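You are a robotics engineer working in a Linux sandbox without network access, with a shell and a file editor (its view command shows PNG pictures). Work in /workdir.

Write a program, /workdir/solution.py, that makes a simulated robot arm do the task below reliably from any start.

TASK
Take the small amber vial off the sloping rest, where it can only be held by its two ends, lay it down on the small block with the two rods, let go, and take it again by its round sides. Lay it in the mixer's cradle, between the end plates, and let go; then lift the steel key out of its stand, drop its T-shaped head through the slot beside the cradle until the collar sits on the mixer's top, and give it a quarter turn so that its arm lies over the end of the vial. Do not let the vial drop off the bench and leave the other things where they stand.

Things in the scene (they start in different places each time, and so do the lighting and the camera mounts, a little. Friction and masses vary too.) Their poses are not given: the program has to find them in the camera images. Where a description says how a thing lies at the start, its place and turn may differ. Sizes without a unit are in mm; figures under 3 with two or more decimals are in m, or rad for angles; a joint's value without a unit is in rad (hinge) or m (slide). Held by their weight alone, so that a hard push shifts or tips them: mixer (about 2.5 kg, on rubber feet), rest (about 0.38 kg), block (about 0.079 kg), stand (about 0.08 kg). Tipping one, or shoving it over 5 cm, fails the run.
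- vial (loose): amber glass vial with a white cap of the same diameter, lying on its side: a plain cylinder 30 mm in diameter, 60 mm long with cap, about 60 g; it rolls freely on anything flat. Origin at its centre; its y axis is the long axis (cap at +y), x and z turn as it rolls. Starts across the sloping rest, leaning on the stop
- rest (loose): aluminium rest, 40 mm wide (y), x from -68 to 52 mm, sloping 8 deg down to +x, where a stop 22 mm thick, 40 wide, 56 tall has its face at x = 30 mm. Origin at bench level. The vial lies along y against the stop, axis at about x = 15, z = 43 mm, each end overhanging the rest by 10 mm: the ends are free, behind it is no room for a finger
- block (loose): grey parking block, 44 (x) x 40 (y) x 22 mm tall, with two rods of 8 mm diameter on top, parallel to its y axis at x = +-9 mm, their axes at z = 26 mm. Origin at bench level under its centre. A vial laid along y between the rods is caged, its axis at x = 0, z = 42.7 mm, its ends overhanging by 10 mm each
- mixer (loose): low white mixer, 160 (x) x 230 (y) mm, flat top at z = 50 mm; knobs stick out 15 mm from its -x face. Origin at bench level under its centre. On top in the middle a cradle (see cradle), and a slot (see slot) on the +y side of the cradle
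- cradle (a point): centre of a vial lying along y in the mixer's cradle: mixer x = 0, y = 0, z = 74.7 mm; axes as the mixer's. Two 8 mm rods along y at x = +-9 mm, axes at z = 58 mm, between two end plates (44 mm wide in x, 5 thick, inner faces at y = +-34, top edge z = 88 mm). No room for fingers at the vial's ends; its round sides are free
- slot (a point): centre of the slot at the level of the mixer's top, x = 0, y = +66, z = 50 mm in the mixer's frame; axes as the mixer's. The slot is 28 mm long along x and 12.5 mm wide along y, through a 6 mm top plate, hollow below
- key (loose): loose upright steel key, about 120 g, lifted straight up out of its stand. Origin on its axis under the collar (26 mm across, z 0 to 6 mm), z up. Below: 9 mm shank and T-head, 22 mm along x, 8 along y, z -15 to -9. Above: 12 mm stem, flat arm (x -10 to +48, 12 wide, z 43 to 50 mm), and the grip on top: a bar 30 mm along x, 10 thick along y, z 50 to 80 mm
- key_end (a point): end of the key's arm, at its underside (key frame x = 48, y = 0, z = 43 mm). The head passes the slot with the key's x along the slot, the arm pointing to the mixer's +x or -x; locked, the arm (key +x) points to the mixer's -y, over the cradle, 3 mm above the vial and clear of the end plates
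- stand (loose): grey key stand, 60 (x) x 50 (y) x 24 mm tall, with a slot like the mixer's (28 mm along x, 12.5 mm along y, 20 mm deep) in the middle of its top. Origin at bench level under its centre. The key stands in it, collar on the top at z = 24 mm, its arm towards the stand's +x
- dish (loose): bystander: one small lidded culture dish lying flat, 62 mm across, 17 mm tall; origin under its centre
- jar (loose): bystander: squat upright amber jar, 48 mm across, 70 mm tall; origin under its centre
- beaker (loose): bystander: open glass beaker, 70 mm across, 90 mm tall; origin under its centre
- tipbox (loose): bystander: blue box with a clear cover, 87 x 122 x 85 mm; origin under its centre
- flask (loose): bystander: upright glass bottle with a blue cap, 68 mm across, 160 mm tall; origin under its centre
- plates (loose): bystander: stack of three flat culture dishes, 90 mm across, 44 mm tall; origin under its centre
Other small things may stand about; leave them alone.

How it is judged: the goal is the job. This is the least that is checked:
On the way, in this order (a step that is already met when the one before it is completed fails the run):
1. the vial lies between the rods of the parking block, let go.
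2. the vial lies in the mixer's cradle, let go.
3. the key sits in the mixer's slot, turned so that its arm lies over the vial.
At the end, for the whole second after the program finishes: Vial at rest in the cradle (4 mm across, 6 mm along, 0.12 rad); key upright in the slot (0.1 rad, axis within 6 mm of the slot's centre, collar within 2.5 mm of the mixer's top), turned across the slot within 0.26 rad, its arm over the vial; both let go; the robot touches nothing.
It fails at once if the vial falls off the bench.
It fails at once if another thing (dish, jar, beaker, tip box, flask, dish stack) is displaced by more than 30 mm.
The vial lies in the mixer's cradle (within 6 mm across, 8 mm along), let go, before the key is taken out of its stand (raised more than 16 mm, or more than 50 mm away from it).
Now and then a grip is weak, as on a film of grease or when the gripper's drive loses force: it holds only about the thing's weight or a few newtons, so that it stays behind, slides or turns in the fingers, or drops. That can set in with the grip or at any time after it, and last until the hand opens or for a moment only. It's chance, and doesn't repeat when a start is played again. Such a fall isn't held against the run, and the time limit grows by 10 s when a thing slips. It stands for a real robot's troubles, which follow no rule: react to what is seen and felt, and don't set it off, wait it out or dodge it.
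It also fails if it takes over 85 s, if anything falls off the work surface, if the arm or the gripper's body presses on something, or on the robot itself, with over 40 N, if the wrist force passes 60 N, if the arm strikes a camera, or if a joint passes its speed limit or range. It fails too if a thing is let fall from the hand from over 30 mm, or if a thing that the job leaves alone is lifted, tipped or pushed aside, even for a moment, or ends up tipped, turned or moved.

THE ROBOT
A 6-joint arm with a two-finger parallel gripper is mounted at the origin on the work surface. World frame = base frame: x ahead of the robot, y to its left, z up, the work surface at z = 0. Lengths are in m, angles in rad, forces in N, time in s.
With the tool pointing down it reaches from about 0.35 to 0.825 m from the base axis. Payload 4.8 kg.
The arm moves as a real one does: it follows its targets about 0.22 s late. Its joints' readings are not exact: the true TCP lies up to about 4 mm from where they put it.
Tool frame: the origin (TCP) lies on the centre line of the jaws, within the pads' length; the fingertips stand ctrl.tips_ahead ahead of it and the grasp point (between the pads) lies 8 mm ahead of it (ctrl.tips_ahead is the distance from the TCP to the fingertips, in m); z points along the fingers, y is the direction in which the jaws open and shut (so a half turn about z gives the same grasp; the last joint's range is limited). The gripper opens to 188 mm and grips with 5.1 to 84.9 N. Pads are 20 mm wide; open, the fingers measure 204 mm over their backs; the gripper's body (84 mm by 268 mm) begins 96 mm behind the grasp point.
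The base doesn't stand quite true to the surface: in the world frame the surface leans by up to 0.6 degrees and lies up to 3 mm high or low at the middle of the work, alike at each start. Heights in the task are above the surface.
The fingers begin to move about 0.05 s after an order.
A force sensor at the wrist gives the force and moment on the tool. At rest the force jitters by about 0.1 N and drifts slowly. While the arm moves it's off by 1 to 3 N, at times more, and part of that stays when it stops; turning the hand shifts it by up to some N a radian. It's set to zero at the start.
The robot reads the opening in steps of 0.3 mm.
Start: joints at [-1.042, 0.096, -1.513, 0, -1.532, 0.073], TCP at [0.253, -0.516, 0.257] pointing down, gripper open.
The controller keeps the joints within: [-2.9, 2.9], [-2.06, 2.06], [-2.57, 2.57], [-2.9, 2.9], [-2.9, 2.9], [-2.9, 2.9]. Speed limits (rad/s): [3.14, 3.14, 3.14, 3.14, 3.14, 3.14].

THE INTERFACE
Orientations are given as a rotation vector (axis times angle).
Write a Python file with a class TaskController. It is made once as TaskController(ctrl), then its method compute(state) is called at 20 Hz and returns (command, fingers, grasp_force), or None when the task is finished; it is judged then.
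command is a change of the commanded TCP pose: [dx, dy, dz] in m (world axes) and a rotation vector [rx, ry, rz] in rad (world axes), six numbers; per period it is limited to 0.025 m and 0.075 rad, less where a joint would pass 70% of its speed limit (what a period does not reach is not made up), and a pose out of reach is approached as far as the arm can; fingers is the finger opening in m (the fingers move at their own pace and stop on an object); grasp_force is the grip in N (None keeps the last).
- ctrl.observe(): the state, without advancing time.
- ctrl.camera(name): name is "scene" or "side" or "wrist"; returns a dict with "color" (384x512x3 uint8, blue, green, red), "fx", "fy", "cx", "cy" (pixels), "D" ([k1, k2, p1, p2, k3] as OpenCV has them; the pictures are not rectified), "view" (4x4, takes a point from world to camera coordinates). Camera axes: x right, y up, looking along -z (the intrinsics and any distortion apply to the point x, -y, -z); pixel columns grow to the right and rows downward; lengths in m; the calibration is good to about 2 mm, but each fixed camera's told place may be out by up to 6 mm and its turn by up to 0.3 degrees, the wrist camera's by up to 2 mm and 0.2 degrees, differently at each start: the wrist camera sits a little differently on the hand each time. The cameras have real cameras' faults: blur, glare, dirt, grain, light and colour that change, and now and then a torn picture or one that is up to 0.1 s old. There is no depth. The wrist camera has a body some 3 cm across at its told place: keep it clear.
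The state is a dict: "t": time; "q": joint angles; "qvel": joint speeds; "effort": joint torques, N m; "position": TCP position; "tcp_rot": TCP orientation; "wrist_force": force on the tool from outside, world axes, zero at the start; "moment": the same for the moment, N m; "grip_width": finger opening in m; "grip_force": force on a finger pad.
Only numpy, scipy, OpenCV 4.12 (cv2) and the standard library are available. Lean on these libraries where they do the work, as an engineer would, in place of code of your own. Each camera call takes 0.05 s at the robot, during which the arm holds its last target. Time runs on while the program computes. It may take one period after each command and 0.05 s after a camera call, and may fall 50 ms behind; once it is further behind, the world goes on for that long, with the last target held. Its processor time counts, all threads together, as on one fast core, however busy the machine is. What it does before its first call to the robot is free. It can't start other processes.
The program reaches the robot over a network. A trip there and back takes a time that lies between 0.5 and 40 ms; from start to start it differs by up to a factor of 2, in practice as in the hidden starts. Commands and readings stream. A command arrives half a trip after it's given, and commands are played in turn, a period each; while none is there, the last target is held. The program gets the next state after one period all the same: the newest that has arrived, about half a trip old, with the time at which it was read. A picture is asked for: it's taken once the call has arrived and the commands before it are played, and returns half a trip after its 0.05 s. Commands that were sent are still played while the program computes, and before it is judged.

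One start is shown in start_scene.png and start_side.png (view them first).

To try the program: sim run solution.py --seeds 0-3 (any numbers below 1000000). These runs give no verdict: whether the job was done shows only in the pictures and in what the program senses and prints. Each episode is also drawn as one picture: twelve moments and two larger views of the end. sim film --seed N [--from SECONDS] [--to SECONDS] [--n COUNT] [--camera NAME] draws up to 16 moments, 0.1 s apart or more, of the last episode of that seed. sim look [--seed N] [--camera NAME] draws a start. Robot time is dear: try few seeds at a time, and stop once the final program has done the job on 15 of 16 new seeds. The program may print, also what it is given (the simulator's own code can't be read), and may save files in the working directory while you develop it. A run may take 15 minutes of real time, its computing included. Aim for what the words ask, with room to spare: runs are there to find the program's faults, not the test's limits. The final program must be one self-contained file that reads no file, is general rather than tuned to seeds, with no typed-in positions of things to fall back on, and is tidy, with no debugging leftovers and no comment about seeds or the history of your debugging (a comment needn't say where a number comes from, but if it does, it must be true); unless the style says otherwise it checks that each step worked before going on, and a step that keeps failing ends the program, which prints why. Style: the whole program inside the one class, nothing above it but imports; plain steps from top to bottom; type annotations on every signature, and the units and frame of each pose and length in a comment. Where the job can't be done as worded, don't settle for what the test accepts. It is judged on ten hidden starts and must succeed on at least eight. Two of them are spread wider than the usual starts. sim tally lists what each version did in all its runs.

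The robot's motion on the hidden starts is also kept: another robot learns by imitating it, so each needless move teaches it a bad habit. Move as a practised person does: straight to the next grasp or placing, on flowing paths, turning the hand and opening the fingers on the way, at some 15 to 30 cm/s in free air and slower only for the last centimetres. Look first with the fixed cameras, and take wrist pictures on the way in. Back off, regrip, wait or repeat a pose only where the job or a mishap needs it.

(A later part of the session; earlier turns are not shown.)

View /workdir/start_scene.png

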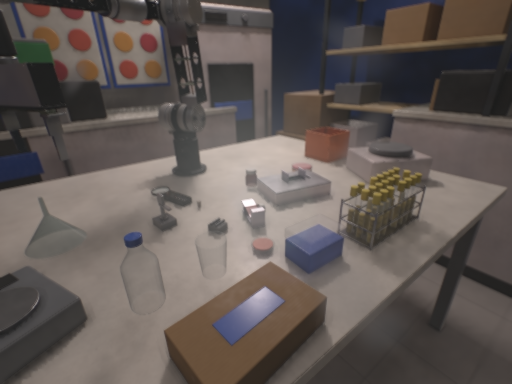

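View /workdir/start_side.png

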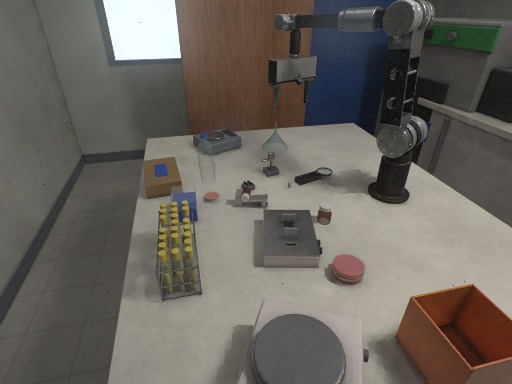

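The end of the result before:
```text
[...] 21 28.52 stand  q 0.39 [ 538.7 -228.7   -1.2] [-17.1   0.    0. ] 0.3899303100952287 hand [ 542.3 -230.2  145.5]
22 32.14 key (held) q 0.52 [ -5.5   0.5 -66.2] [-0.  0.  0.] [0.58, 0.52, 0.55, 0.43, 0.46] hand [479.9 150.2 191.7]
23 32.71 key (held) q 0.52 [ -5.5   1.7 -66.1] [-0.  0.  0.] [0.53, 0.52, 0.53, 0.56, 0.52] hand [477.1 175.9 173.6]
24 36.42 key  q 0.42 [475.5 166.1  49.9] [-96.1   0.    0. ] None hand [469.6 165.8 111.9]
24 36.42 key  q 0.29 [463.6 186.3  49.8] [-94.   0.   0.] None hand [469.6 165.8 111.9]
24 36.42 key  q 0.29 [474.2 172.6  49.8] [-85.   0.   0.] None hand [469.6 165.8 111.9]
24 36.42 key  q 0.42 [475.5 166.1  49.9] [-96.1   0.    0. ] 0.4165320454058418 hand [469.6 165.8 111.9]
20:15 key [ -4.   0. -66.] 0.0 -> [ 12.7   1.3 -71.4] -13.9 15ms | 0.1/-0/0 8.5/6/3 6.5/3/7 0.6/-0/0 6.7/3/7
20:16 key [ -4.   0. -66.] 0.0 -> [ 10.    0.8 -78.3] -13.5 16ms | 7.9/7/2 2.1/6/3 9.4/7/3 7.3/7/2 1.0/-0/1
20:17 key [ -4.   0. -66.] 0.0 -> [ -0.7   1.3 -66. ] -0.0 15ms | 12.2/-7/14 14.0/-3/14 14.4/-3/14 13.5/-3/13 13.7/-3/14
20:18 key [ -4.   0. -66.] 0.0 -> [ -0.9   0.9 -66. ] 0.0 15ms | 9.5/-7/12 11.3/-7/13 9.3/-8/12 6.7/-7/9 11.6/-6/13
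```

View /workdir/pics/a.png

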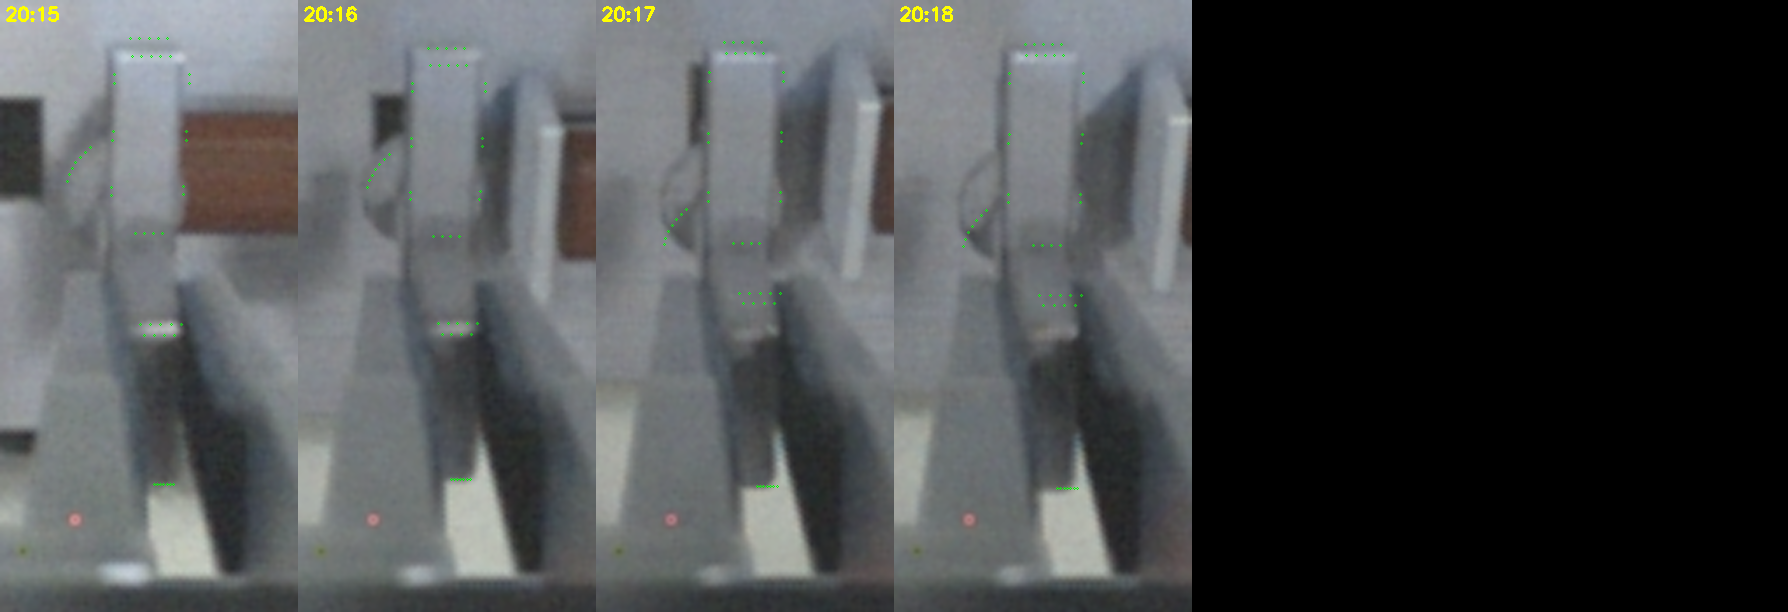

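```bash
cd /workdir && export OMP_NUM_THREADS=1 OPENBLAS_NUM_THREADS=1; python3 dev/an.py 20 | grep -E "stand|key|mixer" | cut -c1-150;  python3 dev/an.py 20 25.2 33.5 | cut -c1-170 | awk 'NR%3==0'
```

View /workdir/pics/a.png

```text
9 16.40 mixer  q 0.00 [571. 198.   0.] [-12.1   0.    0. ] 0.0 hand [598.7 123.6 148.8]
10 16.87 mixer  q 0.48 [571.8 190.4  -0.4] [-13.5  -0.1  -0.2] 0.47801125491948443 hand [571.7 200.1 144.7]
11 17.52 mixer  q 0.33 [571.7 192.8  -1.1] [-13.5  -0.2   0.4] 0.3323600419123751 hand [564.4 172.4 128.1]
13 20.74 stand  q 0.30 [ 419.3 -126.4   -2.3] [-7.9  0.   0. ] 0.2969855668905781 hand [447.1 -85.6 148.5]
14 21.31 stand  q 0.34 [ 419.4 -126.    -3.9] [-8.8  0.   0. ] 0.3442870030895118 hand [ 425.9 -127.2  142.5]
15 25.02 key (held) q 0.55 [ 12.7   1.3 -71.4] [ -0.  -13.9   0. ] [0.34, 0.31, 0.55, 0.51, 0.38] hand [576.2 232.  193.4]
15 25.02 mixer  q 0.46 [569.8 193.1  -0.9] [-13.    0.   -0.2] 0.4580572192335029 hand [576.2 232.  193.4]
16 25.69 key (held) q 0.55 [ 16.    1.3 -70. ] [ -0.  -15.8   0. ] [0.48, 0.37, 0.45, 0.4, 0.55] hand [600.7 250.2 166. ]
16 25.69 mixer  q 0.38 [569.4 193.2  -1.1] [-12.7   0.1  -0.1] 0.3838609281644957 hand [600.7 250.2 166. ]
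17 27.10 key (held) q 0.42 [ 13.7   1.2 -72.2] [ -0.  -15.8   0. ] [0.49, 0.42, 0.46, 0.45, 0.43] hand [599.5 254.  168.5]
17 27.10 mixer  q 0.47 [568.9 193.2  -1.5] [-13.3   0.1  -0.1] 0.46751631798778787 hand [599.5 254.  168.5]
18 28.86 key (held) q 0.49 [ 10.8   0.9 -79.3] [ -0.  -16.7   0. ] [0.51, 0.39, 0.46, 0.47, 0.49] hand [603.3 255.9 168.1]
18 28.86 mixer  q 0.45 [568.9 193.2  -1.5] [-13.3   0.1  -0.1] 0.4531261493565863 hand [603.3 255.9 168.1]
19 32.88 key  q 0.45 [592.2 257.4  46.6] [-102.9    0.     0. ] None hand [582.2 244.9 117.5]
19 32.88 key  q 0.31 [590.  247.4  47.1] [-102.1    0.     0. ] None hand [582.2 244.9 117.5]
19 32.88 key  q 0.33 [591.  257.5  46.7] [-97.8   0.    0. ] None hand [582.2 244.9 117.5]
19 32.88 key  q 0.45 [592.2 257.4  46.6] [-102.9    0.     0. ] 0.4457189870633186 hand [582.2 244.9 117.5]
25.34 [596.5 253.8 178.3] -0.229 [-6.1  3.6 11.1] -0.001 [ 55.8 -10.3] F [-1.1  1.6 -1.7] M [14.6  3.2  0.8] w 10.0 g 20.0 key cpu 0
25.49 [598.5 253.1 168.5] -0.227 [-1.9  5.  11.6] -0.002 [160.4 -32.3] F [ 1.3  0.7 -2.2] M [ -1.3 -28.3   0.9] w 10.0 g 20.0 key cpu 0
25.64 [598.5 253.1 161.5] -0.227 [ 3.2 -4.1  7.1] -0.007 [222.1 -43.5] F [ 2.1 -1.6 -3.4] M [-21.6 -51.5   3.3] w 10.0 g 20.0 key cpu 0
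25.85 [592.9 254.3 156.3] -0.224 [6.1 1.7 8. ] 0.001 [231.7 -54.4] F [ 0.9  0.8 -1.4] M [ -5.1 -38.9   1.2] w 10.0 g 20.0 key cpu 0
26.00 [587.3 255.6 147.7] -0.222 [ 6.8  1.9 10.6] 0.001 [244.4 -57.8] F [ 1.   0.6 -2.3] M [ -5.  -37.8   0.9] w 10.0 g 20.0 key cpu 0
26.15 [587.3 255.6 140.2] -0.222 [0.5 1.  9. ] 0.002 [263.8 -59.3] F [ 0.2  0.4 -3.4] M [ -9.  -39.4   0.7] w 10.0 g 20.0 key cpu 0
26.30 [587.3 255.6 135.5] -0.222 [-0.4 -0.1  5.7] 0.001 [267.2 -59.3] F [ 0.9  0.1 -2.9] M [ -8.3 -42.    2.1] w 10.0 g 20.0 key cpu 0
26.45 [587.3 255.6 137. ] -0.222 [ 0.3 -0.4  0. ] -0.000 [265.7 -60.2] F [1.1 0.1 0.8] M [-11.7 -32.5   3.7] w 10.0 g 20.0 key cpu 0
26.60 [587.3 255.6 148.6] -0.222 [  0.8  -1.4 -13.3] -0.002 [265.3 -60.9] F [ 0.7  0.4 -1.7] M [ -3.7 -32.4   2. ] w 10.0 g 20.0 key cpu 0
26.75 [591.8 254.6 165.4] -0.222 [ -6.1  -1.6 -24.7] -0.002 [274.8 -57. ] F [ 0.4  0.4 -3.5] M [ -7.5 -40.    3.2] w 10.0 g 20.0 key cpu 0
26.90 [600.2 252.7 166.9] -0.222 [-9.3  2.  -4.9] 0.001 [268.3 -59.1] F [-1.   0.3 -1.8] M [ -9.2 -29.4   3.5] w 10.0 g 20.0 key cpu 0
27.05 [600.2 252.7 166.9] -0.222 [-1.3  2.6  2. ] 0.002 [263.3 -61.7] F [ 1.4  0.5 -3.3] M [ -6.6 -46.3   0.6] w 10.0 g 20.0 key cpu 0
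27.26 [595.2 253.8 162.2] -0.227 [ 5.5 -2.6  5.7] 0.002 [265.7 -62.4] F [ 0.4  0.2 -2.8] M [ -9.8 -40.6   1.2] w 10.0 g 20.0 key cpu 0
27.41 [590.2 254.9 151.4] -0.232 [ 8.  -6.2 10.4] -0.002 [268.2 -62. ] F [ 1.1 -0.7 -3.2] M [-14.9 -44.3   5.8] w 10.0 g 20.0 key cpu 0
27.56 [590.2 254.9 141.8] -0.232 [ 2.1 -3.4  9.6] -0.003 [267.5 -61.1] F [ 0.9  0.5 -2.8] M [ -6.  -36.3   1.9] w 10.0 g 20.0 key cpu 0
27.71 [590.2 254.9 136.7] -0.232 [ 0.5 -1.2  6. ] -0.002 [265.9 -62. ] F [ 0.4  0.4 -2.9] M [ -6.3 -40.4   1.7] w 10.0 g 20.0 key cpu 0
27.86 [590.2 254.9 133.7] -0.232 [ 0.4 -0.5  4.9] -0.001 [263.7 -62.7] F [ 0.5  0.2 -2.6] M [ -7.9 -42.7   1.2] w 10.0 g 20.0 key cpu 0
28.01 [590.2 254.9 130.7] -0.232 [ 0.5 -0.3  5.8] -0.000 [262.3 -63.3] F [ 0.8  0.5 -2.5] M [ -8.9 -39.9   3.3] w 10.0 g 20.0 key cpu 0
28.16 [590.2 254.9 134.4] -0.232 [ 0.9 -0.1  0. ] -0.000 [261.  -64.2] F [ 1.4 -0.1  1. ] M [-14.3 -34.5   3.5] w 10.0 g 20.0 key cpu 0
28.31 [590.2 254.9 144.3] -0.232 [  1.1  -0.2 -11.6] -0.001 [261.4 -64.5] F [2.2 0.3 3.7] M [ -8.4 -25.4   1.9] w 10.0 g 20.0 key cpu 1
28.46 [591.7 254.5 161.9] -0.232 [ -3.6  -1.2 -24.6] -0.000 [272.9 -59.9] F [ 0.1  0.6 -4.5] M [-10.1 -36.7   2.6] w 10.0 g 20.0 key cpu 0
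28.61 [604.1 251.6 166.7] -0.232 [-13.2   2.9 -10.6] 0.002 [271.3 -60.1] F [ 0.1 -0.1 -3.8] M [-11.8 -41.4   3.6] w 10.0 g 20.0 key cpu 0
28.76 [605.6 251.2 166.7] -0.232 [-4.4  6.4  2.2] 0.007 [262.2 -63.8] F [ 1.4  1.  -2.3] M [ -0.6 -47.8  -0.2] w 10.0 g 20.0 key cpu 0
28.98 [603.9 251.7 165. ] -0.232 [0.5 1.8 2.7] 0.003 [265.8 -64. ] F [ 0.7  0.3 -3. ] M [ -9.  -41.1   2.6] w 10.0 g 20.0 key cpu 0
29.12 [599.4 253.  157.6] -0.232 [ 6.3 -2.4  9.8] -0.002 [266.  -65.1] F [ 0.7  0.3 -2.4] M [ -8.7 -39.8   0.4] w 10.0 g 20.0 key cpu 1
29.27 [599.  253.1 149.1] -0.232 [ 2.4 -2.2 11.7] -0.001 [276.2 -65.1] F [ 0.1  0.9 -2.4] M [ -5.2 -40.1   0.5] w 10.0 g 20.0 key cpu 0
29.43 [599.  253.1 143.4] -0.232 [ 0.9 -1.9  7.5] -0.002 [280.  -65.9] F [ 0.6  0.3 -3.7] M [ -9.1 -44.    4.2] w 10.0 g 20.0 key cpu 0
29.57 [599.  253.1 140.4] -0.232 [ 0.7 -1.8  4. ] -0.002 [280.5 -66.2] F [ 0.6  0.4 -3.1] M [-10.1 -46.2   1.1] w 10.0 g 20.0 key cpu 0
29.73 [599.  253.1 137.4] -0.232 [ 0.7 -1.7  3.8] -0.002 [279.9 -66.6] F [ 0.5  0.3 -2.8] M [-10.1 -43.8   3. ] w 10.0 g 20.0 key cpu 0
29.88 [599.  253.1 134.4] -0.232 [ 0.6 -1.3  3.7] -0.002 [280.  -66.6] F [ 0.4  0.1 -3.1] M [ -9.1 -45.1   1.7] w 10.0 g 20.0 key cpu 0
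30.02 [599.  253.1 131.4] -0.232 [ 0.2 -0.7  3.6] -0.001 [280.2 -66.3] F [ 0.8  0.5 -2.8] M [ -9.1 -43.3   3. ] w 10.0 g 20.0 key cpu 0
30.18 [599.  253.1 128.4] -0.232 [ 0.1 -0.4  3.6] -0.000 [280.2 -66.2] F [ 0.7  0.3 -2.8] M [ -7.7 -42.3   1.9] w 10.0 g 20.0 key cpu 0
30.32 [599.  253.1 125.4] -0.232 [ 0.1 -0.2  3.6] 0.000 [280.2 -66.2] F [ 0.8  0.6 -2.8] M [ -8.6 -42.7   2.6] w 10.0 g 20.0 key cpu 0
30.48 [599.  253.1 122.4] -0.232 [ 0.1 -0.2  3.6] 0.000 [280.3 -66.3] F [ 1.2  0.4 -2.7] M [ -8.6 -44.3   2.3] w 10.0 g 20.0 key cpu 0
30.62 [599.  253.1 119.4] -0.232 [ 0.1 -0.2  3.6] -0.000 [280.3 -66.4] F [ 1.   0.5 -2.2] M [ -8.8 -43.2   2.7] w 10.0 g 20.0 key cpu 0
30.77 [599.  253.1 116.4] -0.232 [ 0.  -0.1  3.6] 0.000 [280.3 -66.4] F [ 0.8  0.4 -0.4] M [ -4.6 -35.2   1.9] w 10.0 g 20.0 key cpu 1
30.93 [599.  252.9 120. ] -0.246 [ 0.1 -0.  -0.2] 0.013 [280.  -66.5] F [0.2 0.3 6.5] M [ 2.5 27.5  4.2] w 10.0 g 20.0 key cpu 0
31.07 [598.8 252.2 120. ] -0.319 [ 0.2  1.  -0.3] 0.074 [280.1 -68.5] F [ 1.8 -0.5 10.3] M [-13.2  17.    7.9] w 10.0 g 20.0 key cpu 0
31.23 [598.2 251.  120. ] -0.449 [ 0.5  2.5 -0.4] 0.138 [274.8 -84.8] F [ 2.2 -0.7 11.6] M [-4.7 14.6  6.3] w 10.0 g 20.0 key cpu 0
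31.38 [597.3 249.4 120. ] -0.625 [ 0.5  3.2 -0.5] 0.196 [ 261.9 -118.1] F [ 1.5 -0.8 10.6] M [-5.8 21.   9.8] w 10.0 g 20.0 key cpu 0
31.52 [595.9 247.8 120. ] -0.832 [ 0.5  3.3 -0.7] 0.232 [ 238.  -160.2] F [ 0.8 -1.3 10. ] M [-5.6 20.1 10.7] w 10.0 g 20.0 key cpu 0
31.68 [594.  246.5 120. ] -1.055 [ 0.9  3.  -0.7] 0.252 [ 200.  -203.2] F [ 1.  -1.9  9.6] M [-6.2 13.2  8.6] w 10.0 g 20.0 key cpu 0
31.82 [592.  245.6 120. ] -1.274 [ 1.2  2.4 -0.8] 0.255 [ 150.6 -239.5] F [ 1.2 -1.9  7.9] M [-5.3  8.3  7.1] w 10.0 g 20.0 key cpu 0
31.98 [590.  245.2 120. ] -1.473 [ 1.5  1.7 -0.8] 0.234 [  93.1 -264.4] F [ 0.6 -1.6  7.3] M [-3.9 -2.   3.6] w 10.0 g 20.0 key cpu 1
32.12 [588.3 245.1 120. ] -1.635 [ 1.8  0.7 -0.8] 0.188 [  35.6 -280. ] F [ 0.  -1.5  6.5] M [-1.4 -7.5  1.5] w 10.0 g 20.0 key cpu 0
32.27 [587.1 245.3 120. ] -1.747 [ 1.9  0.1 -0.9] 0.131 [ -12.7 -284.5] F [-0.2 -0.8  5.6] M [ -9.8 -15.1  -4.3] w 10.0 g 20.0 key cpu 0
32.42 [586.6 245.4 120. ] -1.799 [ 1.7 -0.1 -0.9] 0.068 [ -46.7 -282.4] F [-0.  -1.5  4.7] M [-14.1 -20.5  -3. ] w 10.0 g 20.0 key cpu 0
32.58 [586.6 245.4 120. ] -1.803 [ 1.4 -0.1 -0.8] 0.015 [ -63.7 -280.2] F [ 1.  -1.   3.9] M [-14.6 -33.9  -4. ] w 10.0 g 20.0 key cpu 0
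32.73 [586.6 245.4 120. ] -1.803 [ 0.6 -0.1 -0.7] 0.002 [ -65.7 -280. ] F [ 0.7 -0.7  3.3] M [-16.3 -23.9  -4.1] w 10.0 g 20.0 None cpu 0
32.88 [586.6 245.4 120.6] -1.803 [-4.4 -0.4 -3.3] 0.002 [ -53.4 -279.1] F [-1.2 -2.  -1.3] M [-40.3  12.    2.5] w 27.4 g 0.0 None cpu 11
33.09 [586.6 245.4 129.4] -1.803 [ -2.8  -0.6 -10.5] 0.001 [ -59.2 -279.2] F [-0.7 -1.  -2.1] M [-34.    6.    0.6] w 30.1 g 0.0 None cpu 0
33.24 [586.6 245.4 145. ] -1.803 [ -2.3  -0.8 -18.9] 0.000 [ -61.2 -279. ] F [-0.9 -1.7 -2.3] M [-36.5   8.2   2.4] w 30.1 g 0.0 None cpu 0
33.39 [586.6 245.4 160.6] -1.803 [ -0.6  -0.3 -17.2] 0.000 [ -64.8 -280.1] F [-0.4 -1.4 -1.1] M [-32.3   5.8   0.8] w 30.1 g 0.0 None cpu 0
```

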